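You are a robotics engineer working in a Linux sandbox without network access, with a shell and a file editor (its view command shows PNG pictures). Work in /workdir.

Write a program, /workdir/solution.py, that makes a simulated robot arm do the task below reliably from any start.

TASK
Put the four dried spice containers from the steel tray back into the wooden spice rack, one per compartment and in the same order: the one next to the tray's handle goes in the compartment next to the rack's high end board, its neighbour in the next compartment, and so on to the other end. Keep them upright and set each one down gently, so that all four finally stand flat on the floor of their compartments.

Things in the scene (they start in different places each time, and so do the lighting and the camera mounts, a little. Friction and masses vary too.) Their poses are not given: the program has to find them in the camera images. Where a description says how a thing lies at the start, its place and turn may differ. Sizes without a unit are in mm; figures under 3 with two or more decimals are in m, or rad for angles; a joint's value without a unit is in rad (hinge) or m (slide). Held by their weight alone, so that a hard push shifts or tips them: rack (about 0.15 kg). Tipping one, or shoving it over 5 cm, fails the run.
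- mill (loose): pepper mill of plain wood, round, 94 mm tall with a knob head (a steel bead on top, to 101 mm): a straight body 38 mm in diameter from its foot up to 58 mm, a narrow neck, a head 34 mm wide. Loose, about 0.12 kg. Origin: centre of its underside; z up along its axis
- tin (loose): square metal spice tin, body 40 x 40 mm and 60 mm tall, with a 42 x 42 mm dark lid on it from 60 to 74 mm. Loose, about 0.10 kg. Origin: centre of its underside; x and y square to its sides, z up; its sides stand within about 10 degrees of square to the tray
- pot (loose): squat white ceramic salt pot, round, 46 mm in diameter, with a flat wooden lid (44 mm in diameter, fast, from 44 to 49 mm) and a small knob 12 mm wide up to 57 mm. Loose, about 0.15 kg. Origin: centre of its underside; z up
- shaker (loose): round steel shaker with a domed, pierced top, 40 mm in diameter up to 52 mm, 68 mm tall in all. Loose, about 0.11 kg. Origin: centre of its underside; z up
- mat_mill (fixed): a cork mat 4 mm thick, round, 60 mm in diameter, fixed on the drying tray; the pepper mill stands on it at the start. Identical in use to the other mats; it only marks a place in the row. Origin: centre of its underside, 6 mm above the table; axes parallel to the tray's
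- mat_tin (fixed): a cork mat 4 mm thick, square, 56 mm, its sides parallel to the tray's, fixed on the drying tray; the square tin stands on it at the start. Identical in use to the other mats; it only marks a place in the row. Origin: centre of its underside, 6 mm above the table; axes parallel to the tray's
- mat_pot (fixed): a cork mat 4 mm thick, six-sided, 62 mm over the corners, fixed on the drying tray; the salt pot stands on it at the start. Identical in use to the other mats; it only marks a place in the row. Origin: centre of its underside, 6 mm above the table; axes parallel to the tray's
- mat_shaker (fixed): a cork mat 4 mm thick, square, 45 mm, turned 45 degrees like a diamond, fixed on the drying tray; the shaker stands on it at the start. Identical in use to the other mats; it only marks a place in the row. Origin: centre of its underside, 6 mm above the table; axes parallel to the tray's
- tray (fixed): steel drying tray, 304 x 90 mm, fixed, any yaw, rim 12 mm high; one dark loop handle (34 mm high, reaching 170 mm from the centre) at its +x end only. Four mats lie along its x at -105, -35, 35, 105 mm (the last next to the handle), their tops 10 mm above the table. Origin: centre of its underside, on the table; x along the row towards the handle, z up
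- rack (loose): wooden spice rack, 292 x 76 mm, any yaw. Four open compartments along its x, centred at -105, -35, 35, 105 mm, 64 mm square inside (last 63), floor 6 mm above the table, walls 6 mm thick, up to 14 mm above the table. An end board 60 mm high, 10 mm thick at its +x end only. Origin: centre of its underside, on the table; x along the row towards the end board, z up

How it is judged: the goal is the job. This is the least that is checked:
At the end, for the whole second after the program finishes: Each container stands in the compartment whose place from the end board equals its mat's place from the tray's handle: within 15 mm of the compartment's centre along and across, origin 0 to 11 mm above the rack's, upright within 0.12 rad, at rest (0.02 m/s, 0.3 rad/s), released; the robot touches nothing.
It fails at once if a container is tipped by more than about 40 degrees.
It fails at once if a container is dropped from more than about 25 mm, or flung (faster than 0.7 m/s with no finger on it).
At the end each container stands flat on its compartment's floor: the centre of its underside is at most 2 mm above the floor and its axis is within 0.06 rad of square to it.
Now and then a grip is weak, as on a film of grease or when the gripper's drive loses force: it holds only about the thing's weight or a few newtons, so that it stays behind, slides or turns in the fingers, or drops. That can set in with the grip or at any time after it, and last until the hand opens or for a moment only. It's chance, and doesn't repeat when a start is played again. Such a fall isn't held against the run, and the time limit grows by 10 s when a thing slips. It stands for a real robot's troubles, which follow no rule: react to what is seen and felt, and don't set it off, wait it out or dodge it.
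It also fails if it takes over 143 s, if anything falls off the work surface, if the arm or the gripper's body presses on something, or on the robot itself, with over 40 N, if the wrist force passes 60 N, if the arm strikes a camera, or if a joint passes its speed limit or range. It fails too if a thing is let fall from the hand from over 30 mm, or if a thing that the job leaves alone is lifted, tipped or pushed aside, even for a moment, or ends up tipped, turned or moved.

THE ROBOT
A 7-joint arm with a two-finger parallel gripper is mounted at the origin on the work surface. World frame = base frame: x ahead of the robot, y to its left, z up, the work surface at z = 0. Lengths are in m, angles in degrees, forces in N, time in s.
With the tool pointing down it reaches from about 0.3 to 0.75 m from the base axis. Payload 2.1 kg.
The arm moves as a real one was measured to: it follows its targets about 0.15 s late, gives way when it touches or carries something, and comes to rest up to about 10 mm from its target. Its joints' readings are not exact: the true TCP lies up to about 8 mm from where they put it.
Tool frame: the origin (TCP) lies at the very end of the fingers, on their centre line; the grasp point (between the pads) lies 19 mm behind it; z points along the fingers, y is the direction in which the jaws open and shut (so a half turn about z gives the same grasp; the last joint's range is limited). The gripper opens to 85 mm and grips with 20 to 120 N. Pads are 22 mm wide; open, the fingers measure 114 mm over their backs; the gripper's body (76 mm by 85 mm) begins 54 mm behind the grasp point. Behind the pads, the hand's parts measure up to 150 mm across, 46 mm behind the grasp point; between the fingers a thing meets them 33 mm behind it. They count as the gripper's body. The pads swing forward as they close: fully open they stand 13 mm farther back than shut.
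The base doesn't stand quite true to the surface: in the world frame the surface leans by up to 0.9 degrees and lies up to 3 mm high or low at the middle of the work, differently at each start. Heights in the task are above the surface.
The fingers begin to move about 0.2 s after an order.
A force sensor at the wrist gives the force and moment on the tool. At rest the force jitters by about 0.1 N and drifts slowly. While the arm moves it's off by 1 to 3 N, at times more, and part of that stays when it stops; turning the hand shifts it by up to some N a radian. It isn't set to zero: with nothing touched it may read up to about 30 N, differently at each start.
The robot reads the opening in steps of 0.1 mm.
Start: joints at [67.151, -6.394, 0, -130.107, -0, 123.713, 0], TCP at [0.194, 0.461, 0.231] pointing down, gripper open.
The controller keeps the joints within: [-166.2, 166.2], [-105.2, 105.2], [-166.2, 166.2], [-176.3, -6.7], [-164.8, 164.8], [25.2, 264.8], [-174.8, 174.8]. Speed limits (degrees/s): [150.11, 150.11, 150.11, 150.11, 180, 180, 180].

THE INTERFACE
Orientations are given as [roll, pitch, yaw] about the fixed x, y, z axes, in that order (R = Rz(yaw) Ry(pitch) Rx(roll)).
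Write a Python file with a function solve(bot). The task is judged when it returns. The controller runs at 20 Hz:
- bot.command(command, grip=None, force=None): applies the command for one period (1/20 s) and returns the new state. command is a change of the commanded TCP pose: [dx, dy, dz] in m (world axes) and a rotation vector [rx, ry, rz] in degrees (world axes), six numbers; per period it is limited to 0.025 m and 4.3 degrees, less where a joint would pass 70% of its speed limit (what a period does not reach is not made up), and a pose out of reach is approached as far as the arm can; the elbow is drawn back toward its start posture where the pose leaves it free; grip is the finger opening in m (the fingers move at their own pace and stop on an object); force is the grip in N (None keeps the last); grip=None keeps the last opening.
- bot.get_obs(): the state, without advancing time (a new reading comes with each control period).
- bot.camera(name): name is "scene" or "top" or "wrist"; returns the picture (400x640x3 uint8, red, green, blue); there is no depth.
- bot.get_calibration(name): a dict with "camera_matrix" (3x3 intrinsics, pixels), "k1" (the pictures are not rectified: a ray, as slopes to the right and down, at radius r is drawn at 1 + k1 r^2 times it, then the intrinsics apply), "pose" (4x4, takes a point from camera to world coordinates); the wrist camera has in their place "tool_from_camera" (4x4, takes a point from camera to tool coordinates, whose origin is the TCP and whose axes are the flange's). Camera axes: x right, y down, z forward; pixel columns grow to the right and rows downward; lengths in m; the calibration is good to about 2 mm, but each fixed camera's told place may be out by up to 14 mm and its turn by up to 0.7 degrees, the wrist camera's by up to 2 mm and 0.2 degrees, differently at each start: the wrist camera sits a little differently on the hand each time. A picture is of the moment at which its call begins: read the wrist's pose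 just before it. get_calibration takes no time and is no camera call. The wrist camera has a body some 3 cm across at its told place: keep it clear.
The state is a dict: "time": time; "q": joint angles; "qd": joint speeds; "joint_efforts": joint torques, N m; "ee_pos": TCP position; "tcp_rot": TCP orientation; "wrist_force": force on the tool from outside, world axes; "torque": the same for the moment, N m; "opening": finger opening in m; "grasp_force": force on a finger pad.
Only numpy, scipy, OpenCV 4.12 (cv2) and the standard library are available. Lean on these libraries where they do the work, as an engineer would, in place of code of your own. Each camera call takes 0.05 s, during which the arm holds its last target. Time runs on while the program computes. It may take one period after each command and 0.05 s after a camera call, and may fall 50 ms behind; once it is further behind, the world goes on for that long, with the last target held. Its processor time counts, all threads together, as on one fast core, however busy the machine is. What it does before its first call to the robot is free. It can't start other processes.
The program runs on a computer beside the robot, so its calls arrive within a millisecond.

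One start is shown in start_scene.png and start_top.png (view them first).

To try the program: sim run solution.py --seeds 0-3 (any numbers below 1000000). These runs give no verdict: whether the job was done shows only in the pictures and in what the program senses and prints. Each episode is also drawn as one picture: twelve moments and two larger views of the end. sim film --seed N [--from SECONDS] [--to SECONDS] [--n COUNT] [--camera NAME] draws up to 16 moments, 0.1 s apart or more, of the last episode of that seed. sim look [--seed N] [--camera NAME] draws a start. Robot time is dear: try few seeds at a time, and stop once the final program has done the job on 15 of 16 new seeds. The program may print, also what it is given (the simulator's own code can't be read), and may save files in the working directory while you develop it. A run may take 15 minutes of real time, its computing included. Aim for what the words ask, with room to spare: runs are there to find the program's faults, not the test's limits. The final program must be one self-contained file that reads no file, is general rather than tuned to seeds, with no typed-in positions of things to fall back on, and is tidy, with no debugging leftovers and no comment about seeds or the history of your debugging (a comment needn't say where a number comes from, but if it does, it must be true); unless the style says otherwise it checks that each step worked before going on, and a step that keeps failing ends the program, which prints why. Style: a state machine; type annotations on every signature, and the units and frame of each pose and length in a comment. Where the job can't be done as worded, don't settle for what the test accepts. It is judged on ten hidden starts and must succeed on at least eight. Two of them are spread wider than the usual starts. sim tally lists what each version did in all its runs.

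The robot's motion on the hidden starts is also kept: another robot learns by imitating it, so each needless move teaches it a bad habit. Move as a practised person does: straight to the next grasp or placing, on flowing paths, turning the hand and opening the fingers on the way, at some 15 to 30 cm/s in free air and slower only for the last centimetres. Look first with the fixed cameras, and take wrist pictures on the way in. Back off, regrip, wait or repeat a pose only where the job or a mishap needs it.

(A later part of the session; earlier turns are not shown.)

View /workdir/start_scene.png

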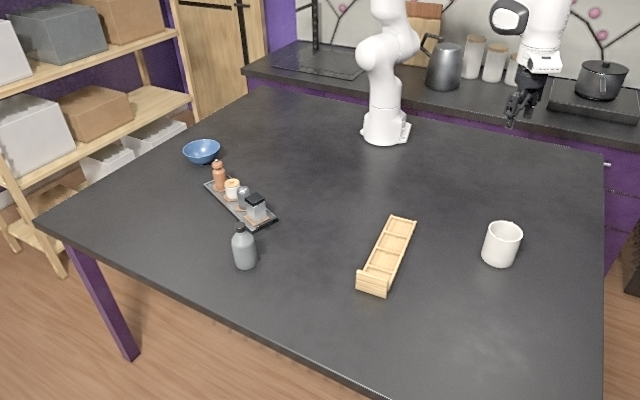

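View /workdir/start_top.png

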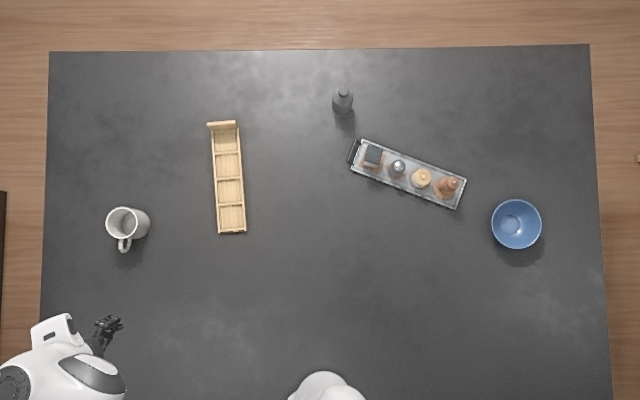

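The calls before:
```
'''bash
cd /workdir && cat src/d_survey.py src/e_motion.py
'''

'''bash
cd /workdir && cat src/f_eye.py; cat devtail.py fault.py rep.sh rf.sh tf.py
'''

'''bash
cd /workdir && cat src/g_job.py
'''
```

```text
# ---------------------------------------------------------------------------- survey

CELL = 5 * MM  # of the maps of the work surface
MAP_ORIGIN = np.array([0.10, -0.70])  # world x, y of cell (0, 0), m; the maps cover the arm's reach
MAP_SIZE = (165, 281)  # cells along x and y
MAP_POINTS = np.dstack([MAP_ORIGIN + CELL * np.moveaxis(np.indices(MAP_SIZE), 0, -1), np.zeros(MAP_SIZE)])  # world, m


def map_pixels(points: Array) -> Array:
    """Map cells (column, row) under world points (m)."""
    return (points[..., :2] - MAP_ORIGIN)[..., ::-1] / CELL


def map_cells(points: Array) -> tuple[Array, Array]:
    """Map indices under world points (m)."""
    cells = np.clip(((points[..., :2] - MAP_ORIGIN) / CELL).round().astype(int), 0, np.array(MAP_SIZE) - 1)
    return cells[..., 0], cells[..., 1]


def disc(size: int) -> Array:
    """A round kernel, `size` pixels across."""
    return cv2.getStructuringElement(cv2.MORPH_ELLIPSE, (size, size))


def paint(image: Array, pixels: Array, value: float) -> None:
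    """Fill the convex hull of some pixels (column, row)."""
    cv2.fillConvexPoly(image, cv2.convexHull(pixels.round().astype(np.int32)), float(value))


def patch(view: View, pose: Array, x: Sequence[float], y: Sequence[float], z: float) -> Array:
    """Colours, indexed [x, y], on a level grid given in mm in the frame of a world pose."""
    return sample(view.lab, view.project(transform(pose, box(x, y, [z]).reshape(len(x), len(y), 3))))


def find_strip(top: View, wood: Array, length: float, width: float, outline: Shape, name: str) -> Array:
    """World pose of a long thing, either way round: first by a map of wood colour, then by its outline.

    `length` and `width` are those of its wood-coloured strip, in mm.
    """
    best, half = (-1.0, np.eye(4)), int(length * MM / CELL / 2) + 4
    corners = box((-length / 2, length / 2), (-width / 2, width / 2), [0])
    for yaw in np.arange(0, 180, 6) * DEG:
        kernel = np.zeros((2 * half + 1, 2 * half + 1), np.float32)
        paint(kernel, transform(make_pose([0, 0, 0], yaw), corners)[:, 1::-1] / CELL + half, 1)
        held = cv2.filter2D(wood, -1, kernel / kernel.sum(), borderType=cv2.BORDER_CONSTANT)
        _, peak, _, (column, row) = cv2.minMaxLoc(held)
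        if peak > best[0]:
            best = (peak, make_pose([*(MAP_ORIGIN + CELL * np.array([row, column])), 0], yaw))
    turns = [turned(best[1], yaw * DEG) for yaw in np.arange(-12, 13, 1.5)]
    pose, score = search(top, outline, turns, [], 90 * MM)
    if score < 0.45:
        raise Failure(f"the {name} is not to be seen in the top picture")
    return refine(top, outline, pose, [], spread_of(4, 0, 0, 1.5), (1.5, 1.0)).pose


def orient_rack(top: View, scene: View, guess: Array) -> tuple[Array, Array]:
    """The rack's world pose with x towards its end board, as the top and the scene camera have it."""
    options = []
    for pose in (guess, turned(guess, np.pi)):
        poses, evidence = [], 0.0
        for view, reach in ((top, 15 * MM), (scene, 50 * MM)):
            pose, score = search(view, RACK, [pose], [], reach)
            pose = refine(view, RACK, pose, [], spread_of(4, 0, 0, 1), (1.5, 1.0)).pose
            evidence += score + search(view, END_BOARD, [pose], [], 0)[1]
            poses.append(pose)
        options.append((evidence, tuple(poses)))
    return max(options, key=lambda option: option[0])[1]


def handle_evidence(top: View, tray: Array) -> float:
    """How much the +x end of a tray pose (world) shows dark posts on the rim and a loop beyond it."""
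    rim = np.log(patch(top, tray, (149, 151, 153), (-39, -31, -23, 23, 31, 39), 14)[..., 0] + 5).mean(axis=0)
    loop = np.log(patch(top, tray, range(158, 180, 2), range(-40, 41, 2), 25)[..., 0] + 5)
    return float(rim[[0, 2, 3, 5]].mean() - rim[[1, 4]].mean()
                 + 10 * np.abs(np.diff(loop, axis=1)).mean() + 5 * np.abs(np.diff(loop, axis=0)).mean())


def identify(top: View, tray: Array) -> list[Kind]:
    """The containers in the order of ROW, told by the colours of their tops."""
    tops = [patch(top, tray, np.arange(-10, 11, 2) + x / MM, range(-10, 11, 2), 70).reshape(-1, 3) for x in ROW]
    light, red, yellow = np.median(tops, axis=1).T
    by_warmth = np.argsort(red + yellow)
    tin, shaker = sorted(by_warmth[:2], key=lambda i: tops[i][:, 0].std())  # the dome has highlights
    mill, pot = sorted(by_warmth[2:], key=lambda i: light[i] - 3 * red[i])  # the mill is darker and redder
    kinds = {mill: MILL, tin: TIN, pot: POT, shaker: SHAKER}
    return [kinds[i] for i in range(len(ROW))]


def things_in(view: View, known: Sequence[Body]) -> Array:
    """Mask of whatever has clear edges in a picture, apart from the known bodies."""
    mask = (np.linalg.norm(view.directions(np.zeros(2, int), view.size), axis=2) > 0.3).astype(np.uint8)
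    erased = np.zeros_like(mask)
    for body in known:
        for corners in body.shape.solids:
            paint(erased, view.project(transform(body.pose, corners)), 1)
    mask[cv2.dilate(erased, np.ones((11, 11), np.uint8)) > 0] = 0
    mask = cv2.morphologyEx(mask, cv2.MORPH_CLOSE, disc(15))
    for contour in cv2.findContours(mask, cv2.RETR_LIST, cv2.CHAIN_APPROX_SIMPLE)[0]:
        if max(cv2.boundingRect(contour)[2:]) < 90:
            paint(mask, contour[:, 0], 1)
    return cv2.morphologyEx(mask, cv2.MORPH_OPEN, np.ones((7, 7), np.uint8))


def map_clutter(top: View, scene: View, known: Sequence[Body], scene_shift: Array) -> Array:
    """Tops (world, m) of the columns that both cameras see filled with unknown things.

    `scene_shift` (world, m) takes a point from where the top camera has it to where the scene camera does.
    """
    from_top, from_scene = things_in(top, known), cv2.dilate(things_in(scene, []), np.ones((3, 3), np.uint8))
    covered = sample(from_top, top.project(MAP_POINTS))
    # Narrow patches are the shadows of the known bodies.
    points = MAP_POINTS[cv2.morphologyEx(covered, cv2.MORPH_OPEN, disc(9)) > 0]
    filled = np.ones(len(points), bool)
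    for height in np.arange(10, 170, 10) * MM:
        points[filled, 2] = height
        for mask, pixels in ((from_top, top.project(points)), (from_scene, scene.project(points + scene_shift))):
            filled &= ndimage.map_coordinates(mask, pixels.T[::-1], order=0) > 0
    return points[points[:, 2] > 20 * MM]


@dataclass(eq=False)
class Item:
    """A container and how far it has got."""
    kind: Kind
    slot: int  # index into ROW, the same on the tray and in the rack
    body: Body
    placed: bool = False  # seen standing in its compartment
    missing: bool = False  # has to be looked for before anything else is done with it
    astray: bool = False  # not in a row, so it may be taken from any side
    tries: int = 0

    @property
    def fallen(self) -> bool:
        """Whether it lies on its side."""
        return tilt_of(self.body.pose) > 45 * DEG


class World:
    """Everything on the work surface, as first seen by the two fixed cameras."""

    def __init__(self, top: View, scene: View) -> None:
        wood = np.clip(sample(top.warmth(), top.project(MAP_POINTS + [0, 0, 15 * MM])) - 4, 0, 10)
        rack, rack_in_scene = orient_rack(top, scene, find_strip(top, wood, 292, 76, RACK_OUTLINE, "rack"))
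        paint(wood, map_pixels(transform(rack, box((-175, 175), (-60, 60), [0]))), 0)
        tray = find_strip(top, wood, 270, 60, TRAY_OUTLINE, "tray")
        tray = max(tray, turned(tray, np.pi), key=lambda pose: handle_evidence(top, pose))
        kinds = identify(top, tray)
        self.rack = Body(RACK, rack)
        self.tray = Body(TRAYS[tuple(kind.name for kind in kinds)], tray)
        self.items = [Item(kind, slot, Body(kind.shape, make_pose([ROW[slot], 0, MAT_TOP]), self.tray))
                      for slot, kind in enumerate(kinds)]
        self.clutter = map_clutter(top, scene, self.bodies(), rack_in_scene[:3, 3] - rack[:3, 3])  # world, m

    def bodies(self, without: Item | None = None) -> list[Body]:
        """The tray, the rack and the containers."""
        return [self.tray, self.rack] + [item.body for item in self.items if item is not without]

    def compartment(self, item: Item) -> Array:
        """World pose of the middle of the floor of the item's compartment."""
        return self.rack.pose @ make_pose([ROW[item.slot], 0, RACK_FLOOR])

    def table_height(self, points: Array) -> Array:
        """World z (m) of the work surface under world points (m), going by the nearer of tray and rack."""
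        origins = np.array([self.tray.pose[:3, 3], self.rack.pose[:3, 3]])
        weights = 1 / (np.sum((points[..., None, :2] - origins[:, :2]) ** 2, axis=-1) + 1e-4)
        return weights @ origins[:, 2] / weights.sum(axis=-1)

    def support(self, point: Array) -> tuple[Body, float]:
        """The tray or rack nearest to a world point (m), and the world z (m) of a thing standing there."""
        beside = {body: np.abs(transform(np.linalg.inv(body.pose), point)[:2]) - (0.145, 0.04)
                  for body in (self.tray, self.rack)}
        body = min(beside, key=lambda fixture: beside[fixture].max())
        level = MAT_TOP if body is self.tray else RACK_FLOOR
        return body, float(self.table_height(point)) + (level if beside[body].max() < 0 else 0.0)

    def in_row(self, item: Item) -> bool:
        """Whether a container stands on a mat or in a compartment, turned about square to the row."""
        pose = item.body.local
        return bool(np.abs(pose[0, 3] - ROW).min() < 12 * MM and abs(pose[1, 3]) < 12 * MM
                    and tilt_of(pose) < 3 * DEG and abs(wrap(yaw_of(pose), np.pi)) < 16 * DEG)

    def in_place(self, item: Item) -> bool:
        """Whether a container is believed to stand upright, clear of the walls, in its compartment."""
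        pose = np.linalg.inv(self.compartment(item)) @ item.body.pose
        return bool(np.abs(pose[:2, 3]).max() < 33 * MM - item.kind.width / 2 and tilt_of(pose) < 3 * DEG)

    def heights(self, bodies: Sequence[Body]) -> Array:
        """Map of the highest point (world z, m) of the bodies and the clutter within 1 cm of each cell."""
        tops = cv2.resize(self.table_height(MAP_POINTS[::20, ::20]).astype(np.float32), MAP_SIZE[::-1])
        solids = [transform(body.pose, corners) for body in bodies for corners in body.shape.solids]
        for corners in sorted(solids, key=lambda solid: solid[:, 2].max()):
            paint(tops, map_pixels(corners), corners[:, 2].max())
        np.maximum.at(tops, map_cells(self.clutter), self.clutter[:, 2])
        return cv2.dilate(tops, disc(5))


# ---------------------------------------------------------------------------- motion
# A "stance" is the TCP's pose in the world as [x, y, z, roll, pitch, yaw] (m, rad), with roll counted
# from pointing down and yaw not wrapped, so that stances can be blended linearly.

PERIOD = 0.05  # s
POINT_DOWN = np.diag([1.0, -1.0, -1.0, 1.0])  # pose of a tool that points down, in an upright frame
TRAVEL_SPEED, RISE_SPEED, SINK_SPEED = 0.28, 0.20, 0.16  # m/s
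TURN_SPEED = 65 * DEG  # rad/s
TRAVEL_RAMP, RISE_RAMP, SINK_RAMP = 0.75, 0.40, 0.70  # s taken to reach, and to lose, those speeds
HEADROOM = 16 * MM  # between anything that moves and what it passes over
OFFSET_LIMIT = np.array([0.05, 0.05, 0.05, 0.2, 0.2, 0.2])  # largest standing correction of a stance
GRIP_FORCE, BUMP_FORCE = 40.0, 14.0  # N
PAD_CENTRE = np.array([0, 0, -19 * MM])  # tool frame


def pose_from(stance: Array) -> Array:
    """World pose of the tool at a stance."""
    pose = make_pose(stance[:3])
    pose[:3, :3] = Rotation.from_euler("xyz", stance[3:]).as_matrix()
    return pose @ POINT_DOWN


def stance_from(pose: Array, near: float) -> Array:
    """Stance of a world pose of the tool, with the yaw closest to `near` (rad)."""
    roll, pitch, yaw = Rotation.from_matrix((pose @ POINT_DOWN)[:3, :3]).as_euler("xyz")
    return np.r_[pose[:3, 3], roll, pitch, near + wrap(yaw - near)]


def strain(stances: Array) -> Array:
    """Cost (s) of stances that nearly stretch the arm, crowd its base or use up its last joint."""
    x, y, z, _, pitch, yaw = np.moveaxis(stances, -1, 0)
    back = 0.28 * np.sin(pitch)  # the wrist is 0.28 m behind the TCP, the shoulder 0.333 m above the base
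    radius = np.hypot(x + back * np.cos(yaw), y + back * np.sin(yaw))
    stretch = np.hypot(radius - 0.088, z + 0.28 * np.cos(pitch) - 0.333)
    twist = np.abs(np.arctan2(y, x) - yaw)
    return (150 * np.maximum(stretch - 0.69, 0) + 100 * np.maximum(0.32 - radius, 0)
            + 200 * np.maximum(twist - 145 * DEG, 0))


def overlap(stance: Array, points: Array, heights: Array) -> float:
    """How deep (m) `points` (tool frame, m) reach into a height map at a stance."""
    placed = transform(pose_from(stance), points)
    return max(0.0, float(np.max(heights[map_cells(placed)] - placed[:, 2])))


def ease(time: Array | float, span: float, ramp: float) -> Array:
    """Progress from 0 to 1 in `span` + `ramp` seconds, at a steady rate between two smooth ramps."""
    def ramped(t: Array | float) -> Array:
        rising = np.clip(t, 0, ramp)
        return rising / 2 - ramp * np.sin(np.pi * rising / ramp) / (2 * np.pi) + np.maximum(t - ramp, 0)
    return (ramped(time) - ramped(time - span)) / span


def time_of(progress: Array, span: float, ramp: float) -> Array:
    """When (s) `ease` reaches each progress."""
    times = np.linspace(0, span + ramp, 40)
    return np.interp(progress, ease(times, span, ramp), times)


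def hand_points(opening: float) -> Array:
    """Points (tool frame, m) on the hand and its camera, and between the finger tips, at an opening (m)."""
    half = opening / 2 / MM
    return np.vstack([box((-11, 11), (-half - 14, -half, half, half + 14), [0]), box([0], (-15, 0, 15), [0]),
                      box((-18, 18), (-half - 26, half + 26), [-32]), box((-15, 15), (-72, 72), [-58]),
                      box((-38, 0, 38), (-42, 0, 42), [-73]),
                      box((-98, -65), (-18, 18), [-124]), box((-55, 55), (-55, 55), [-175])])


def load_points(kind: Kind, in_hand: Array) -> Array:
    """Points (tool frame, m) around a container whose pose in the tool frame is `in_hand`."""
    radius, levels = kind.width / 2 / MM, (0, kind.height / MM)
    if kind.square:
        return transform(in_hand, box((-radius, 0, radius), (-radius, 0, radius), levels))
    return transform(in_hand, lathe([(radius, z) for z in levels], 10))


class Move:
    """One flowing move: rise, travel along a curve while turning, and sink, all overlapping in time."""

    def __init__(self, path: Array, floor: Array, wait: float = 0.0) -> None:
        """`path` holds stances, `floor` the lowest z (world, m) at each. Travel begins after `wait` (s) or later."""
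        self.path = path
        turns = np.abs(np.diff(path[:, 3:], axis=0)).max(axis=1)
        steps = np.maximum(np.linalg.norm(np.diff(path[:, :2], axis=0), axis=1) / TRAVEL_SPEED, turns / TURN_SPEED)
        elapsed = np.r_[0, np.cumsum(steps + 1e-4)]
        self.shares = elapsed / elapsed[-1]
        first, last = path[0, 2], path[-1, 2]
        self.top = max(first, last, floor.max()) + 0.5 * MM  # world z, m
        self.travel = (max(elapsed[-1], 0.2), TRAVEL_RAMP)
        self.rise = (max((self.top - first) / RISE_SPEED, 0.15), RISE_RAMP)
        self.sink = (max((self.top - last) / SINK_SPEED, 0.15), SINK_RAMP)
        passing = time_of(self.shares, *self.travel)
        risen = time_of((floor - first) / (self.top - first), *self.rise)
        sunk = time_of((self.top - floor) / (self.top - last), *self.sink)
        self.travel_start = np.max((risen + 0.07 - passing)[floor > first], initial=wait)  # s; z lags most
        arrived = self.travel_start + sum(self.travel)  # s
        self.sink_start = np.max((self.travel_start + passing - sunk)[floor > last],
                                 initial=max(sum(self.rise) - RISE_RAMP, arrived - sum(self.sink)))  # s
        self.duration = max(self.sink_start + sum(self.sink), sum(self.rise))  # s

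    def progress(self, time: float) -> float:
        """Share of the travel done at a time (s)."""
        return float(ease(time - self.travel_start, *self.travel))

    def stance(self, time: float) -> Array:
        """The stance at a time (s)."""
        share = self.progress(time)
        stance = np.array([np.interp(share, self.shares, column) for column in self.path.T])
        first, last = self.path[0, 2], self.path[-1, 2]
        stance[2] = (first + (self.top - first) * ease(time, *self.rise)
                     + (last - self.top) * ease(time - self.sink_start, *self.sink))
        return stance


def direct_move(start: Array, goal: Array) -> Move:
    """A short move between stances with nothing in the way."""
    return Move(np.array([start, goal]), np.full(2, -1.0))


def plan_move(start: Array, goal: Array, points: Array, heights: Array, height_cost: float = 0.0,
              bows: Sequence[float] = (0.0, -0.06, 0.06, -0.13, 0.13), wait: float = 0.0) -> tuple[Move, float]:
    """The quickest move between stances that keeps `points` (tool frame, m) above a height map, and its cost.

    To go round a neighbour, either end may bow along the jaws by one of `bows` (m).
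    `height_cost` is in seconds per metre of lift; `wait` is as for `Move`.
    """
    u = ((1 - np.cos(np.linspace(0, np.pi, 41))) / 2)[:, None]
    straight = start + (goal - start) * u
    reach = points @ (Rotation.from_euler("xyz", straight[:, 3:]).as_matrix() @ POINT_DOWN[:3, :3]).transpose(0, 2, 1)
    sides = [np.array([-np.sin(end[5]), np.cos(end[5]), 0, 0, 0, 0]) for end in (start, goal)]
    best = None
    for leave, arrive in itertools.product(bows, bows):
        path = straight + 3 * u * (1 - u) * ((1 - u) * leave * sides[0] + u * arrive * sides[1])
        floor = np.max(heights[map_cells(path[:, None, :3] + reach)] - reach[..., 2], axis=1) + HEADROOM
        for end in (start, goal):  # straight up from the start and down to the goal is known to be free
            floor[np.abs((path - end) * [1, 1, 0, 0.05, 0.05, 0.05]).max(axis=1) < 2 * MM] = -1.0
        move = Move(path, floor, wait)
        cost = (move.duration + height_cost * (move.top - start[2]) + 2.0 * (abs(leave) + abs(arrive))
                + strain(path).max())
        if best is None or cost < best[1]:
            best = (move, cost)
    return best


class Arm:
    """Leads the arm along a series of stances, holding it to them against friction and load."""

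    # For each coordinate of a stance: the lag to expect (s), and the gains per period on any further
    # error. The gains are modest because the arm rings at about 2 Hz.
    LAG = np.array([0.15, 0.15, 0.21, 0.17, 0.17, 0.22])
    GAIN_P = np.array([0.3, 0.3, 0.15, 0.3, 0.3, 0.0])
    GAIN_I = np.array([0.12, 0.12, 0.06, 0.05, 0.05, 0.15])
    GAIN_D = np.array([0.3, 0.3, 0.7, 0.3, 0.3, 0.0])

    def __init__(self, bot: Any) -> None:
        self.bot = bot
        self.state = bot.get_obs()
        self.target = stance_from(self.pose, np.radians(self.state["q"][0] - self.state["q"][6]))  # wanted stance
        self.sent = self.target.copy()  # commanded stance
        self.model = np.array([self.target, np.zeros(6)])  # stance and rate of an arm that only lags
        self.offset = np.zeros(6)  # integrated error
        self.error, self.error_time = np.zeros(6), self.time  # at the last step
        self.rising = 0.0  # the last vertical direction, from -1 to 1
        self.forces = collections.deque([np.asarray(self.state["wrist_force"])], maxlen=15)  # world axes, N

    @property
    def time(self) -> float:
        """Time of the latest state (s)."""
        return self.state["time"]

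    @property
    def opening(self) -> float:
        """Measured opening of the fingers (m)."""
        return self.state["opening"]

    @property
    def pose(self) -> Array:
        """Measured pose of the tool in the world."""
        pose = make_pose(self.state["ee_pos"])
        pose[:3, :3] = Rotation.from_euler("xyz", self.state["tcp_rot"], degrees=True).as_matrix()
        return pose

    @property
    def stance(self) -> Array:
        """Measured stance."""
        return stance_from(self.pose, self.target[5])

    @property
    def usual_force(self) -> Array:
        """What the wrist sensor has mostly read of late (world axes, N)."""
        return np.median(self.forces, axis=0)

    def read(self) -> None:
        """Take the latest state, and run the lag model on to its time."""
        before, self.state = self.time, self.bot.get_obs()
        for _ in range(round((self.time - before) / 0.01)):
            self.model[1] += 0.01 * (self.target - self.model[0] - self.LAG * self.model[1]) / (0.4 * self.LAG ** 2)
            self.model[0] += 0.01 * self.model[1]

    def friction(self, target: Array) -> Array:
        """The error of stance that joint friction causes: outwards when rising, inwards when sinking."""
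        climb = (target[2] - self.target[2]) / MM
        self.rising += 0.85 * min(1.0, abs(climb)) * (np.tanh(climb) - self.rising)
        bearing = np.arctan2(target[1], target[0])
        return self.rising * np.array([4 * MM * np.cos(bearing), 4 * MM * np.sin(bearing), -1.5 * MM,
                                       DEG * np.sin(bearing - target[5]), -DEG * np.cos(bearing - target[5]), 0])

    def step(self, target: Array, grip: float | None = None, adapt: Array | float = 1.0) -> None:
        """Head for a stance for one period. `adapt` is 0 for coordinates in which the hand touches something."""
        self.read()
        error = self.stance - self.model[0]
        rate = (error - self.error) * PERIOD / max(self.time - self.error_time, PERIOD)
        self.offset = np.clip(self.offset + self.GAIN_I * adapt * error, -OFFSET_LIMIT, OFFSET_LIMIT)
        change = target - self.friction(target) - self.offset - self.GAIN_P * error - self.GAIN_D * rate - self.sent
        change[:3] *= min(1.0, 0.024 / (np.linalg.norm(change[:3]) + 1e-9))
        change[3:] *= min(1.0, 4.2 * DEG / (np.linalg.norm(change[3:]) + 1e-9))
        turn = pose_from(self.sent + change)[:3, :3] @ pose_from(self.sent)[:3, :3].T
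        self.target, self.sent, self.error, self.error_time = target, self.sent + change, error, self.time
        self.bot.command([*change[:3], *Rotation.from_matrix(turn).as_rotvec(degrees=True)], grip, GRIP_FORCE)
        self.read()
        self.forces.append(np.asarray(self.state["wrist_force"]))

    def halt(self) -> None:
        """Come to rest as soon as the arm's lag allows."""
        stop = self.model[0] + 0.9 * self.LAG * self.model[1]
        for _ in range(6):
            self.step(stop, adapt=0.0)

    def open_to(self, opening: float, enough: float) -> None:
        """Open the fingers towards `opening` (m) where the hand is, until they are `enough` (m) apart."""
        rest = np.r_[self.target[:2], self.stance[2] - MM, self.target[3:]]
        for _ in range(30):
            self.step(rest, opening, adapt=0.0)
            if self.opening > enough:
                return
        raise Failure("the fingers do not open")

    def bumped(self) -> bool:
        """Whether the hand has run into something."""
        return bool(np.linalg.norm(self.forces[-1] - self.usual_force) > BUMP_FORCE)

    def follow(self, move: Move, goal: Callable[[], Array] | None = None, grip: float | None = None,
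               cut: float = 0.0) -> Iterator[float]:
        """Make a move, bending it towards `goal()` as that changes, and yield its time (s) each period.

        The fingers go to `grip` (m) once the travel has begun. The last `cut` seconds are left out.
        """
        correction, time = np.zeros((2, 6)), 0.0
        while time < move.duration - cut:
            self.read()
            time += np.clip(self.time - self.error_time, PERIOD, 2 * PERIOD) if time else PERIOD
            if goal:
                correction += 0.5 * (np.array([goal() - move.path[-1], correction[0]]) - correction)
            self.step(move.stance(time) + move.progress(time) * correction[1],
                      grip if time > move.travel_start else None)
            yield time

    def look(self, camera: str) -> View:
        """Take a picture."""
        calibration = self.bot.get_calibration(camera)
        self.read()
        pose = self.pose @ calibration["tool_from_camera"] if camera == "wrist" else np.asarray(calibration["pose"])
        return View(self.bot.camera(camera), calibration, pose)
```

```text
# ---------------------------------------------------------------------------- wrist camera

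LOOK_INTERVAL = 0.3  # s between wrist pictures


class Eye:
    """Keeps the world up to date from the wrist camera's pictures."""

    def __init__(self, arm: Arm, world: World) -> None:
        self.arm, self.world = arm, world
        self.hand = Body(PALM, arm.pose)  # at the last picture; parent of the container being held
        self.sighted: set[Body] = set()  # bodies that have been seen well
        self.view: View | None = None
        self.fingers: list[Body] = []
        self.time = arm.time  # of the last picture, s

    def look(self) -> None:
        """Take the picture that the other methods use."""
        self.view = self.arm.look("wrist")
        self.hand.local, self.time = self.arm.pose, self.arm.time
        self.fingers = [Body(FINGER, make_pose([0, 0, 0], side) @ make_pose([0, self.arm.opening / 2, 0]), self.hand)
                        for side in (0, np.pi)]

    def due(self) -> bool:
        """Whether it is time for the next picture."""
        return self.arm.time > self.time + LOOK_INTERVAL - PERIOD / 2

    def others(self, body: Body) -> list[Body]:
        """What may hide a body."""
        items = [item.body for item in self.world.items if item.body is not body and not item.missing]
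        return [self.hand, *self.fingers, *items]

    def see_fixture(self, fixture: Body) -> bool:
        """Correct the pose of the tray or rack, if the picture shows enough of it."""
        others, known = self.others(fixture), fixture in self.sighted
        pose, _ = search(self.view, fixture.shape, [fixture.pose], others, (12 if known else 35) * MM)
        spread = spread_of(3, 2, 0.25, 0.5) if known else spread_of(5, 6, 0.7, 1.5)
        fit = refine(self.view, fixture.shape, pose, others, spread)
        if fit.count < (90 if known else 150) or fit.support < 0.62:
            return False
        if not self.sighted:  # the top camera's error is much the same for everything it saw
            shift = fit.pose[:3, 3] - fixture.pose[:3, 3]
            self.world.clutter += shift
            for body in (self.world.tray, self.world.rack):
                body.local = make_pose(shift) @ body.local
        fixture.local = fit.pose
        if fit.count >= 200 and fit.support > 0.78:
            self.sighted.add(fixture)
        return True

    def see_item(self, item: Item) -> bool:
        """Correct the place of a container at rest, if the picture shows it."""
        body, others = item.body, self.others(item.body)
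        turns = (-8, -4, 0, 4, 8) if item.kind.square and not item.astray and body not in self.sighted else (0,)
        pose, _ = search(self.view, body.shape, [turned(body.pose, turn * DEG) for turn in turns], others, 7 * MM)
        spread = spread_of(2, 1 * item.astray, 0, 3 * (item.kind.square or item.fallen))
        fit = refine(self.view, body.shape, pose, others, spread, (2.0, 1.4))
        if fit.count < 30 or fit.support < 0.5:
            return False
        body.put(fit.pose, body.parent)
        self.sighted.add(body)
        return True

    def see_grip(self, item: Item) -> None:
        """Measure how a container that has just been gripped sits in the hand."""
        spread = np.kron(np.eye(2), self.hand.pose[:3, :3]) @ np.diag([1.5 * MM, 1.5 * MM, 0.3 * MM, 0, 0, 0])
        fit = refine(self.view, item.body.shape, item.body.pose, [self.hand, *self.fingers], spread)
        if fit.support > 0.45:
            item.body.put(fit.pose, self.hand)

    def see_slip(self, item: Item) -> bool:
        """Whether the held container has slid or swung between the pads; if so, take its new pose."""
        body, hand, others = item.body, self.hand.pose, [self.hand, *self.fingers]
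        pads = transform(hand, PAD_CENTRE)
        slide, shift = np.r_[hand[:3, 2], 0, 0, 0], np.r_[hand[:3, 0], 0, 0, 0]
        swing = np.r_[np.cross(hand[:3, 1], body.pose[:3, 3] - pads), hand[:3, 1]]
        spread = np.column_stack([4 * MM * slide, 0.4 * MM * shift, 1.5 * DEG * swing, np.zeros((6, 3))])
        fit = refine(self.view, body.shape, body.pose, others, spread)
        if fit.support < 0.55:
            guesses = [nudged(body.pose, depth * MM * slide + angle * DEG * swing)
                       for depth in range(4, 40, 4) for angle in (0, -12, 12)]
            pose, _ = search(self.view, body.shape, guesses, others, 2 * MM)
            other = refine(self.view, body.shape, pose, others, spread, (2.0, 1.4))
            if other.support < max(0.5, fit.support + 0.1):
                return False
            fit = other
        change = np.linalg.inv(body.pose) @ fit.pose
        if np.linalg.norm(change[:3, 3]) < 4 * MM and tilt_of(change) < 5 * DEG:
            return False
        body.put(fit.pose, self.hand)
        return True

    def find(self, item: Item, reach: float) -> bool:
        """Search the picture for a container, standing or lying, within `reach` (m) of where it last was."""
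        kind, world, others = item.kind, self.world, self.others(item.body)
        on_side = nudged(np.eye(4), np.array([-kind.height / 2, 0, kind.width / 2, 0, np.pi / 2, 0]))
        standing = [make_pose([0, 0, 0], yaw * DEG) for yaw in range(0, 90 if kind.square else 1, 10)]
        lying = [make_pose([0, 0, 0], yaw * DEG) @ on_side for yaw in range(0, 360, 12)]
        view = self.view.without(world.bodies(without=item), others)
        busy = cv2.blur((np.linalg.norm(view.directions(np.zeros(2, int), view.size), axis=2) > 0.4) * 1.0, (91, 91))
        steps = np.arange(-reach, reach + MM, 0.06)
        tiles = item.body.pose[:3, 3] * [1, 1, 0] + [(x, y, 0.02) for x in steps for y in steps]
        tiles = tiles[ndimage.map_coordinates(busy, view.project(tiles).T[::-1], order=0) > 0.01]
        best = (0.0, item.body.pose)
        for poses in (standing, lying):
            for tile in tiles:
                origin = make_pose([*tile[:2], world.support(tile)[1]])
                pose, score = search(view, kind.shape, [origin @ pose for pose in poses], others, 35 * MM)
                if score > 0.12:
                    pose[2, 3] += world.support(pose[:3, 3])[1] - origin[2, 3]
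                    fit = refine(self.view, kind.shape, pose, others, spread_of(3, 2, 2.5, 4))
                    score = fit.support * standout(view, kind.shape, fit.pose, others) * min(1.0, fit.count / 45)
                    best = max(best, (score, fit.pose), key=lambda match: match[0])
            if best[0] > 0.45:
                break
        score, pose = best
        self.found = score
        if score < 0.25:
            return False
        fixture, level = world.support(pose[:3, 3])
        if tilt_of(pose) < 6 * DEG:
            pose = make_pose([*pose[:2, 3], level], yaw_of(pose))
        elif tilt_of(pose) > 45 * DEG:  # roll it about its axis until its y is level
            pose = turned(pose, wrap(np.arctan2(pose[2, 1], pose[2, 0]), np.pi))
        item.body.put(pose, fixture)
        return True




# ======== development wrapper: records and traces, never part of solution.py
import pickle as _pk, time as _tm, os as _os
np.set_printoptions(precision=1,suppress=True,linewidth=200)
_L=dict(obs=[],pics=[],ev=[],cal={});_J=[None]
def _ps(T): return np.r_[T[:3,3]*1e3,Rotation.from_matrix(T[:3,:3]).as_euler('xyz',degrees=True)]
class _Bot:
    def __init__(s,b):s.b=b
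    def get_obs(s):return s.b.get_obs()
    def get_calibration(s,n):c=s.b.get_calibration(n);_L['cal'][n]=c;return c
    def command(s,c,g=None,f=None):
        if '_fault' in globals():g,f=_fault(_J[0],g,f)
        o=s.b.command(c,g,f);a=_J[0].arm;_L['obs'].append((o,a.target.copy(),a.sent.copy(),g));return o
    def camera(s,n):
        o=s.b.get_obs();i=s.b.camera(n);j=_J[0]
        _L['pics'].append((n,o,i,[(b.pose.copy()) for b in j.world.bodies()] if j else None));return i
def _ev(*a):_L['ev'].append(' '.join(str(x) for x in ('%.2f'%_J[0].arm.state['time'] if _J[0] else '',)+a))
_ref=refine;_last=[None]
def refine(*a,**k):f=_ref(*a,**k);_last[0]=f;return f
def _trace(C,n):
    g=getattr(C,n)
    def w(s,*a,**k):
        if C is Job:_J[0]=s
        _last[0]=None;t0=_tm.process_time();r=g(s,*a,**k);f=_last[0];dt='%dms'%((_tm.process_time()-t0)*1e3)
        if C is Eye:
            b=a[0] if isinstance(a[0],Body) else a[0].body;P=np.linalg.inv(b.parent.pose) if b.parent else np.eye(4)
            _ev('   ',n,getattr(getattr(a[0],'kind',0),'name','rack' if b is s.world.rack else 'tray'),r,*(('%.2f'%f.support,f.count,_ps(P@f.pose)) if f else ()),dt,'%.2f'%s.found if n=='find' else '')
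        else:
            it=s.transfer.item if s.transfer else s.queue[0]
            _ev(n,'->',r.name,it.kind.name,it.slot,'miss',(s.arm.stance-s.arm.target)*[1e3,1e3,1e3,57,57,57],'op %.1f'%(s.arm.opening*1e3),*(('inrack',_ps(np.linalg.inv(s.world.compartment(it))@(s.arm.pose@it.body.local if it.body.parent is s.eye.hand else it.body.pose))) if n in('set_down','carry') else ('local',_ps(it.body.local))))
        return r
    setattr(C,n,w)
for _n in dir(Job):
    if _n.upper() in State.__members__:_trace(Job,_n)
for _n in dir(Eye):
    if _n.startswith('see_') or _n=='find':_trace(Eye,_n)
_solve=solve
def solve(bot):
    try:_solve(_Bot(bot))
    finally:
        j=_J[0];k=0
        if j:
            _L['order']=[i.kind.name for i in j.world.items]
            print([(i.kind.name,i.tries,bool(i.placed),_ps(np.linalg.inv(j.world.compartment(i))@i.body.pose)[:2].round(1).tolist()) for i in j.world.items],'t=%.1f'%j.arm.state['time'])
        n='/workdir/runs/%d.pkl'%(int(_tm.time()*1000)%10**8);_pk.dump(_L,open(n,'wb'));print(n)

# dev fault: loosen the fingers part-way through chosen carries
_F=dict(n=set(),until=-1)
def _fault(j,g,f):
    t=j.transfer
    if t and t.item.body.parent is j.eye.hand and t.final and t.item.kind.name in FAULTS and t.item.kind.name not in _F['n']:
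        share,extra,dur=FAULTS[t.item.kind.name]
        if np.linalg.norm(j.arm.target[:2]-t.pick[:2])>share*np.linalg.norm(t.place[:2]-t.pick[:2]):
            _F['n'].add(t.item.kind.name);_F['until']=j.arm.time+dur;_F['w']=t.item.kind.width+extra;_ev('FAULT')
    if j.arm.time<_F['until']:return _F['w'],f
    if _F['until']>0:_F['until']=-1;return 0.0,f
    return g,f
# usage: rep.sh program seeds
cd /workdir; sim run $1 --seeds $2 > last.txt; grep -v drawn last.txt | grep -v printed: | cut -c1-230
for f in $(grep -o 'runs/[0-9]*' last.txt | cut -d/ -f2); do python3 ev.py $f | grep -E -- "-> (SLIPPED|FIND)|approach -> CHOOSE|grasp -> CHOOSE" | sed "s/^/$f: /" | cut -c1-150; done
cd /workdir; sh mk.sh; (cat dev.py fault.py; echo "FAULTS=$1") > devf.py; sh rep.sh devf.py $2 | grep -v '^[0-9]*: '
for f in $(grep -o 'runs/[0-9]*' last.txt | cut -d/ -f2); do echo == $f; python3 ev.py $f | grep -vE "see_fixture|see_slip .* False|see_item .* True|see_grip|> (APPROACH|GRASP|SET_DOWN)|release ->" | cut -c1-150; done; grep drawn last.txt
from viz import *
KK={k.name:k for k in (MILL,TIN,POT,SHAKER)}
def setup(L,p):
    n,o,img,P=p;w=World.__new__(World);w.tray=Body(TRAYS[tuple(L['order'])],P[0]);w.rack=Body(RACK,P[1]);w.clutter=np.zeros((0,3))
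    w.items=[Item(KK[k],i,Body(KK[k].shape,P[2+i].copy())) for i,k in enumerate(L['order'])]
    class A:
        pose=tool(o);time=0;opening=o['opening']
        def look(s,c):return View(img,L['cal']['wrist'],s.pose@L['cal']['wrist']['tool_from_camera'])
    e=Eye(A(),w);e.look();e.sighted={w.tray,w.rack};return w,e
if __name__=='__main__':
  pos={k:[] for k in KK};neg={k:[] for k in KK}
  for r in ['21554876','21592667','21569483','21577647','21766486']:
    L=pickle.load(open(f'runs/{r}.pkl','rb'))
    c=[p for p in L['pics'] if p[0]=='wrist' and p[1]['ee_pos'][2]>.115 and p[1]['opening']>.058]
    for p in c[::max(1,len(c)//5)]:
      for i in range(4):
        w,e=setup(L,p);it=w.items[i];T=it.body.pose.copy()
        if r=='21766486' and i!=2:continue
        n=len(visible_edges(e.view,it.kind.shape,T,e.others(it.body))[0])*(r!='21766486' or p[1]['time']<5)
        if 0<n<45:continue
        it.missing=True;it.body.local=make_pose(T[:3,3]+[.02,-.025,0]) if n else make_pose(tool(p[1])[:3,3])
        t0=time.time();ok=e.find(it,.12 if not n else .06);d=np.linalg.norm((it.body.pose-T)[:3,3])*1e3
        (pos if n else neg)[it.kind.name].append((round(e.found,2),round(d)) if n else round(e.found,2))
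  for k in KK:print(k,'pos',sorted(pos[k]),'\n   neg',sorted(neg[k]))
```

```text
# ---------------------------------------------------------------------------- choosing grasps and places

FINGER_ROOM = 24 * MM  # opening beyond a container's width
CARRY_HEIGHT_COST = 15.0  # s/m: containers are carried low where there is a way round
OVERLAP_COST = 300.0  # s/m


@dataclass
class Transfer:
    """How one container is taken and where it goes."""
    item: Item
    grasp: Array  # pose of the tool in the container's frame
    pick: Array  # stance at the grasp
    place: Array  # stance at the set-down
    spot: Body  # the container as it is to stand, on the tray, the rack or the table beside them
    final: bool  # whether that is in its compartment


def grasp_pose(height: float, turn: float, lean: float, depth: float = 19 * MM) -> Array:
    """Pose of the tool in a container's frame, with the TCP `depth` (m) past the axis' point at `height` (m).

    The tool is turned about the container's axis by `turn`, and leans about the jaws' by `lean` (rad).
    """
    return pose_from(np.array([0, 0, height, 0, lean, turn])) @ make_pose([0, 0, depth])


def standing_at(item: Item, pose: Array, parent: Body) -> Body:
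    """The container as it would stand at a world pose."""
    return Body(item.kind.shape, np.linalg.inv(parent.pose) @ pose, parent)


def table_spot(world: World, item: Item, heights: Array, room: float) -> tuple[Array, Body]:
    """The nearest point (world, m) with `room` (m) of bare table round it, and the tray or rack beside it."""
    bare = heights < world.table_height(MAP_POINTS) + 6 * MM
    radius = np.linalg.norm(MAP_POINTS, axis=2)
    points = MAP_POINTS[(ndimage.distance_transform_edt(bare) * CELL > room) & (radius > 0.36) & (radius < 0.74)]
    if not len(points):
        raise Failure(f"there is no room to stand the {item.kind.name} on the table")
    point = points[np.argmin(np.linalg.norm(points - item.body.pose[:3, 3], axis=1))]
    fixture, level = world.support(point)
    return np.r_[point[:2], level], fixture


def plan_transfer(world: World, item: Item, stance: Array) -> Transfer:
    """The grasp that takes least turning and strain, starting from a stance.

    A standing container goes to its compartment with the jaws across the row. A fallen one is
    taken with a slanting hand, so that it can be stood on the table by slanting the other way.
    """
    kind, ways = item.kind, []
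    heights = world.heights(world.bodies(without=item)) if item.astray else None
    if item.fallen:
        point, fixture = table_spot(world, item, heights, 70 * MM)
        for turn, lean, yaw in itertools.product((0, 180), (-60, -45, -30, 30, 45, 60), range(0, 360, 30)):
            grasp = grasp_pose(0.47 * kind.height, turn * DEG, lean * DEG, 11 * MM)
            if (item.body.pose @ grasp)[2, 2] < 0:
                ways.append((grasp, standing_at(item, make_pose(point, yaw * DEG), fixture), 8 * abs(abs(lean) - 45) * DEG))
    else:
        turns = range(0, 360, 180 if not item.astray else 90 if kind.square else 20)
        for turn, flip, lean in itertools.product(turns, (0, 180), (0, -4, 4, -8, 8)):
            grasp = grasp_pose(kind.grip_height + 19 * MM, turn * DEG, lean * DEG)
            spot = standing_at(item, turned(world.compartment(item), (flip - turn) * DEG), world.rack)
            ways.append((grasp, spot, 8 * abs(lean) * DEG))
    options, hand = [], hand_points(kind.width + FINGER_ROOM)
    for grasp, spot, cost in ways:
        pick = stance_from(item.body.pose @ grasp, stance[5])
        place = stance_from(spot.pose @ grasp, pick[5])
        cost += (0.5 if item.astray else 3) * abs(place[5] - pick[5]) / TURN_SPEED  # in a row, the same turn comes again
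        if item.astray:
            cost += OVERLAP_COST * (overlap(pick, hand, heights) + item.fallen * overlap(place, hand, heights))
        for winding in np.outer([0, -1, 1], [0, 0, 0, 0, 0, 2 * np.pi]):
            options.append((cost + abs(pick[5] + winding[5] - stance[5]) / TURN_SPEED
                            + 4 * strain(np.array([pick, place]) + winding).sum(),
                            Transfer(item, grasp, pick + winding, place + winding, spot, not item.fallen)))
    return min(options, key=lambda option: option[0])[1]


def plan_refuge(world: World, transfer: Transfer, stance: Array) -> Transfer:
    """The nearest flat place for a container that is held badly at a stance: a mat, its compartment or the table."""
    item = transfer.item
    here, heights = item.body.pose, world.heights(world.bodies(without=item))
    point, fixture = table_spot(world, item, heights, item.kind.width / 2)
    spots = [(standing_at(item, make_pose(point, yaw_of(here)), fixture), False)]
    for fixture, x, level, final in ([(world.tray, x, MAT_TOP, False) for x in ROW]
                                     + [(world.rack, ROW[item.slot], RACK_FLOOR, True)]):
        local = np.linalg.inv(fixture.pose) @ here
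        shift = np.clip(local[:2, 3] - [x, 0], -1, 1) * (np.abs(local[:2, 3] - [x, 0]).max() < (4 if final else 10) * MM)
        askew = wrap(stance[5] - yaw_of(fixture.pose), np.pi)
        straighten = askew if final or abs(askew) > 15 * DEG else 0.0
        pose = make_pose([x + shift[0], shift[1], level], yaw_of(local) - straighten)
        if not any(np.linalg.norm((fixture.pose @ pose - other.body.pose)[:2, 3]) < 45 * MM
                   for other in world.items if other is not item):
            spots.append((Body(item.kind.shape, pose, fixture), final))
    options = []
    for spot, final in spots:
        place = stance_from(spot.pose @ np.linalg.inv(item.body.local), stance[5])
        cost = (np.linalg.norm(place[:2] - stance[:2]) / TRAVEL_SPEED + abs(place[5] - stance[5]) / TURN_SPEED
                + 0.1 * OVERLAP_COST * overlap(place, hand_points(item.kind.width), heights) + strain(place) - 0.2 * final)
        options.append((cost, dataclasses.replace(transfer, place=place, spot=spot, final=final)))
    return min(options, key=lambda option: option[0])[1]


def best_order(world: World, stance: Array) -> list[Item]:
    """The order, starting from a stance, in which least has to be lifted over other containers."""
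    items = world.items
    plans = {item: plan_transfer(world, item, stance) for item in items}
    fixed = world.heights([world.tray, world.rack])
    standing = {(item, moved): world.heights([plans[item].spot if moved else item.body])
                for item in items for moved in (False, True)}

    @functools.cache
    def carry_cost(item: Item, before: frozenset[Item]) -> float:
        heights = np.max([fixed] + [standing[other, other in before] for other in items if other is not item], 0)
        plan = plans[item]
        points = np.vstack([hand_points(item.kind.width), load_points(item.kind, np.linalg.inv(plan.grasp))])
        return plan_move(plan.pick, plan.place, points, heights, CARRY_HEIGHT_COST, (0.0, -0.1, 0.1))[1]

    def cost(order: Sequence[Item]) -> float:
        starts = [stance] + [plans[item].place for item in order]
        return sum(carry_cost(item, frozenset(order[:i]))
                   + np.linalg.norm(plans[item].pick[:2] - starts[i][:2]) / TRAVEL_SPEED
                   for i, item in enumerate(order))

    return list(min(itertools.permutations(items), key=cost))


# ---------------------------------------------------------------------------- the state machine

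HOVER = 8 * MM  # above the expected floor, where the set-down slows to a creep
CREEP_SPEED = 0.025  # m/s
TOUCH_FORCE = 2.2  # N
MAX_TRIES = 10  # picks and searches per container
TIME_LIMIT = 143.0  # s


class State(Enum):
    CHOOSE = auto()  # pick the next container and plan its transfer
    APPROACH = auto()  # bring the open fingers round it
    GRASP = auto()
    CARRY = auto()  # to just above its spot
    SET_DOWN = auto()  # lower it until it is felt to stand
    RELEASE = auto()
    SLIPPED = auto()  # the grip has given way: stop and take stock
    FIND = auto()  # a container is not where it was thought to be
    RETREAT = auto()  # draw back from the last one
    DONE = auto()


class Job:
    """Each state's method does its step, checks it and returns the next state."""

    def __init__(self, bot: Any) -> None:
        self.arm = Arm(bot)
        self.world = World(self.arm.look("top"), self.arm.look("scene"))
        self.eye = Eye(self.arm, self.world)
        self.queue = best_order(self.world, self.arm.target)
        self.transfer: Transfer | None = None
        self.unchecked: Item | None = None  # released, but not yet seen standing in its compartment
        self.held_width = 0.0  # opening at the grasp, m
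        self.firm = True  # whether the present grip is trusted

    def run(self) -> None:
        """Go through the states until the job is done."""
        steps = {State.CHOOSE: self.choose, State.APPROACH: self.approach, State.GRASP: self.grasp,
                 State.CARRY: self.carry, State.SET_DOWN: self.set_down, State.RELEASE: self.release,
                 State.SLIPPED: self.slipped, State.FIND: self.find, State.RETREAT: self.retreat}
        state = State.CHOOSE
        while state is not State.DONE:
            if self.arm.time > TIME_LIMIT:
                raise Failure(f"time ran out in state {state.name}")
            state = steps[state]()

    def count_try(self, item: Item) -> None:
        """Give up on a container that has been tried too often."""
        item.tries += 1
        if item.tries > MAX_TRIES:
            raise Failure(f"the {item.kind.name} is not in its compartment after {MAX_TRIES} tries")

    def place_stance(self) -> Array:
        """The stance that stands the held container on its spot."""
        transfer = self.transfer
        return stance_from(transfer.spot.pose @ np.linalg.inv(transfer.item.body.local), transfer.place[5])

    def grip_changed(self) -> bool:
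        """Whether the fingers have lost their force or closed further."""
        return self.arm.state["grasp_force"] < 0.5 * GRIP_FORCE or self.arm.opening < self.held_width - 2.5 * MM

    def check_released(self, last_chance: bool) -> None:
        """Look whether the container last released stands within its compartment."""
        item = self.unchecked
        self.eye.look()
        self.eye.see_fixture(self.world.rack)
        item.placed = self.eye.see_item(item) and self.world.in_place(item)
        if item.placed or last_chance:
            item.missing, self.unchecked = not item.placed, None

    def look_over(self, point: Array, height: float) -> None:
        """Rise until the TCP is `height` (m) above the table and take a picture centred on a world point (m)."""
        arm, yaw = self.arm, self.arm.target[5]
        centre = point[:2] + 0.04 * np.array([np.cos(yaw), np.sin(yaw)])
        centre *= np.clip(np.linalg.norm(centre), 0.36, 0.72) / np.linalg.norm(centre)
        bearing = np.arctan2(centre[1], centre[0])
        goal = np.r_[centre, self.world.table_height(point) + height, 0, 0,
                     np.clip(yaw, bearing - 140 * DEG, bearing + 140 * DEG)]
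        move, _ = plan_move(arm.target, goal, np.zeros((1, 3)), np.full(MAP_SIZE, goal[2] - 0.03), bows=[0.0])
        for _ in arm.follow(move, cut=-0.15):
            if arm.bumped():
                raise Failure("the hand ran into something while drawing back")
        self.eye.look()

    def choose(self) -> State:
        waiting = [item for item in self.queue if not item.placed and item is not self.unchecked]
        if any(item.missing for item in waiting):
            return State.FIND
        if not waiting:
            return State.RETREAT
        item = max(waiting, key=lambda candidate: candidate.astray)  # strays first: they may be in the way
        self.count_try(item)
        self.transfer = plan_transfer(self.world, item, self.arm.target)
        return State.APPROACH

    def approach(self) -> State:
        arm, eye, transfer = self.arm, self.eye, self.transfer
        item, fixture, opening = transfer.item, transfer.item.body.parent, transfer.item.kind.width + FINGER_ROOM

        def goal() -> Array:
            return stance_from(item.body.pose @ transfer.grasp, transfer.pick[5])

        def see() -> bool:
            eye.look()
            return (eye.see_fixture(fixture) or fixture in eye.sighted or item.astray) and eye.see_item(item)

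        gap = goal() - arm.target
        astride = np.linalg.norm(gap[:2]) < 12 * MM and np.abs(gap[3:]).max() < 15 * DEG
        seen = astride and see()
        if seen and np.abs((goal() - arm.stance)[:3]).max() < 3 * MM:
            return State.GRASP
        if astride:
            move = direct_move(arm.target, goal())
        else:
            move, _ = plan_move(arm.target, goal(), hand_points(opening), self.world.heights(self.world.bodies()))
        for time in arm.follow(move, goal, opening, cut=0.1):
            if eye.due() and self.unchecked and time > 0.3:
                self.check_released(last_chance=move.progress(time + LOOK_INTERVAL) > 0.2)
            elif eye.due() and np.linalg.norm(arm.stance[:2] - transfer.pick[:2]) < 0.2 and time < move.duration - 0.3:
                seen |= see()
            low = move.progress(time) > 0.95 and arm.target[2] < item.body.pose[2, 3] + item.kind.height
            if arm.bumped() or (low and not seen and fixture not in eye.sighted):
                arm.halt()
                break
        else:
            if seen or see():
                return State.GRASP
        item.missing = True
        return State.CHOOSE

    def grasp(self) -> State:
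        arm, eye, item = self.arm, self.eye, self.transfer.item
        for _ in range(16):
            arm.step(arm.target, 0.0, adapt=float(arm.opening > item.kind.width + 12 * MM))
            if arm.state["grasp_force"] > 0.75 * GRIP_FORCE:
                break
        if abs(arm.opening - item.kind.width) > 6 * MM:
            item.missing = True
            return State.CHOOSE
        self.held_width = arm.opening
        if self.grip_changed():
            arm.open_to(item.kind.width + FINGER_ROOM, item.kind.width + 10 * MM)
            return State.CHOOSE
        eye.look()
        # The jaws square and centre the container; where it sits along the pads is as it was seen.
        planned, found = np.linalg.inv(self.transfer.grasp), np.linalg.inv(eye.hand.pose) @ item.body.pose
        gripped = transform(self.transfer.grasp, PAD_CENTRE)
        planned[:3, 3] += (transform(found, gripped) - PAD_CENTRE) * [1, 0, 1]
        item.body.put(eye.hand.pose @ planned, eye.hand)
        eye.see_grip(item)
        self.firm = True
        return State.CARRY

    def carry(self) -> State:
        arm, eye, world, transfer = self.arm, self.eye, self.world, self.transfer
        item, fixture = transfer.item, transfer.spot.parent

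        def goal() -> Array:
            return self.place_stance() + [0, 0, HOVER, 0, 0, 0]

        points = np.vstack([hand_points(item.kind.width), load_points(item.kind, item.body.local)])
        # The first picture has to show that the container came up before the hand goes sideways.
        move, _ = plan_move(arm.target, goal(), points, world.heights(world.bodies(without=item)),
                            CARRY_HEIGHT_COST, wait=0.3 * self.firm)
        seen = fixture in eye.sighted or not transfer.final
        for time in arm.follow(move, goal, cut=0.2):
            if arm.bumped() or arm.opening < self.held_width - 10 * MM or (self.firm and self.grip_changed()):
                return State.SLIPPED
            if eye.due() and time > 0.37:
                eye.look()
                if eye.see_slip(item) and self.firm:
                    return State.SLIPPED
                if np.linalg.norm(arm.stance[:2] - move.path[-1, :2]) < 0.2:
                    seen |= eye.see_fixture(fixture)
            if not seen and move.progress(time) > 0.99:
                self.look_over(transfer.spot.pose[:3, 3], 0.18)
                if not eye.see_fixture(fixture):
                    raise Failure("the wrist camera cannot find the rack")
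                eye.sighted.add(fixture)
                return State.CARRY
        return State.SET_DOWN

    def set_down(self) -> State:
        arm, item = self.arm, self.transfer.item
        goal, unloaded = self.place_stance(), arm.usual_force[2]
        while arm.stance[2] > goal[2] - 5 * MM and arm.target[2] > goal[2] - 20 * MM:
            speed = CREEP_SPEED + np.clip(4 * (arm.target[2] - goal[2] - 12 * MM), 0, 0.08)
            target, before = arm.target + 0.3 * (goal - arm.target), arm.stance[2]
            target[2] = arm.target[2] - speed * PERIOD
            arm.step(target, adapt=np.array([1, 1, 0, 1, 1, 1]))
            if arm.opening < 5 * MM:
                return State.SLIPPED
            stalled = before - arm.stance[2] < 0.4 * CREEP_SPEED * PERIOD
            if stalled and min(arm.forces[-1][2], arm.forces[-2][2]) > unloaded + TOUCH_FORCE:
                break
        if arm.stance[2] > goal[2] + 5 * MM and self.firm:  # it has slid down in the fingers, or stands on a wall
            self.eye.look()
            self.eye.see_fixture(self.transfer.spot.parent)
            self.eye.see_slip(item)
            if np.abs((self.place_stance() - arm.stance)[:2]).max() > 6 * MM:
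                self.count_try(item)
                return State.CARRY
        return State.RELEASE

    def release(self) -> State:
        arm, transfer = self.arm, self.transfer
        item, spot = transfer.item, transfer.spot
        held = np.linalg.inv(spot.pose) @ arm.pose @ item.body.local
        item.body.put(spot.pose @ make_pose([*held[:2, 3], 0], yaw_of(held)), spot.parent)
        arm.open_to(item.kind.width + FINGER_ROOM, item.kind.width + (4 if transfer.final else 14) * MM)
        item.astray = not self.world.in_row(item)
        self.unchecked = item if transfer.final else None
        return State.CHOOSE

    def slipped(self) -> State:
        arm, eye, item = self.arm, self.eye, self.transfer.item
        last_held, weakened = arm.pose @ item.body.local, arm.state["grasp_force"] < 0.5 * GRIP_FORCE
        arm.halt()
        gripping = arm.state["grasp_force"] > 0.5 * GRIP_FORCE
        if arm.opening < (5 * MM if gripping else item.kind.width - 6 * MM):
            item.body.put(make_pose(last_held[:3, 3]), self.world.support(last_held[:3, 3])[0])
            item.missing = True
            return State.CHOOSE
        eye.look()
        eye.see_slip(item)
        moved = self.transfer.grasp @ item.body.local
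        # A loss of force that has passed, with the container still well in the fingers, needs no new grip.
        self.firm = (self.firm and weakened and not self.grip_changed()
                     and np.linalg.norm(moved[:3, 3]) < 9 * MM and tilt_of(moved) < 8 * DEG)
        self.held_width = arm.opening
        if self.firm:
            return State.CARRY
        self.transfer = plan_refuge(self.world, self.transfer, arm.stance)
        gap = self.transfer.place - arm.stance
        if np.linalg.norm(gap[:2]) > 8 * MM or np.abs(gap[3:]).max() > 10 * DEG:
            return State.CARRY
        return State.SET_DOWN if gap[2] < -3 * MM else State.RELEASE

    def find(self) -> State:
        arm, eye, world = self.arm, self.eye, self.world
        item = next(item for item in self.queue if item.missing)
        self.count_try(item)
        arm.open_to(item.kind.width + FINGER_ROOM, item.kind.width + 14 * MM)
        for height, reach in ((0.16, 0.12), (0.28, 0.30)):
            self.look_over(item.body.pose[:3, 3], height)
            for fixture in (world.tray, world.rack):
                eye.see_fixture(fixture)
            if eye.find(item, reach):
                break
        else:
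            raise Failure(f"the {item.kind.name} is nowhere to be seen")
        item.placed = world.in_place(item)
        item.missing, item.astray = False, not world.in_row(item)
        for other in world.items:  # it may have knocked its neighbours
            if other is not item and np.linalg.norm((other.body.pose - item.body.pose)[:2, 3]) < 0.1 and other.placed:
                other.placed = eye.see_item(other) and world.in_place(other)
                other.missing = not other.placed
        return State.CHOOSE

    def retreat(self) -> State:
        arm, item = self.arm, self.unchecked
        if item is None:
            return State.DONE
        clear = arm.target.copy()
        clear[2] = item.body.pose[2, 3] + item.kind.height + 40 * MM
        for _ in arm.follow(direct_move(arm.target, clear), cut=0.15):
            pass
        self.check_released(last_chance=True)
        return State.CHOOSE


def solve(bot: Any) -> None:
    """Do the job, or print why it had to be given up."""
    cv2.setNumThreads(1)
    try:
        Job(bot).run()
    except Failure as failure:
        print(f"Stopped: {failure}.")
    else:
        print("All four containers stand in the rack.")
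```

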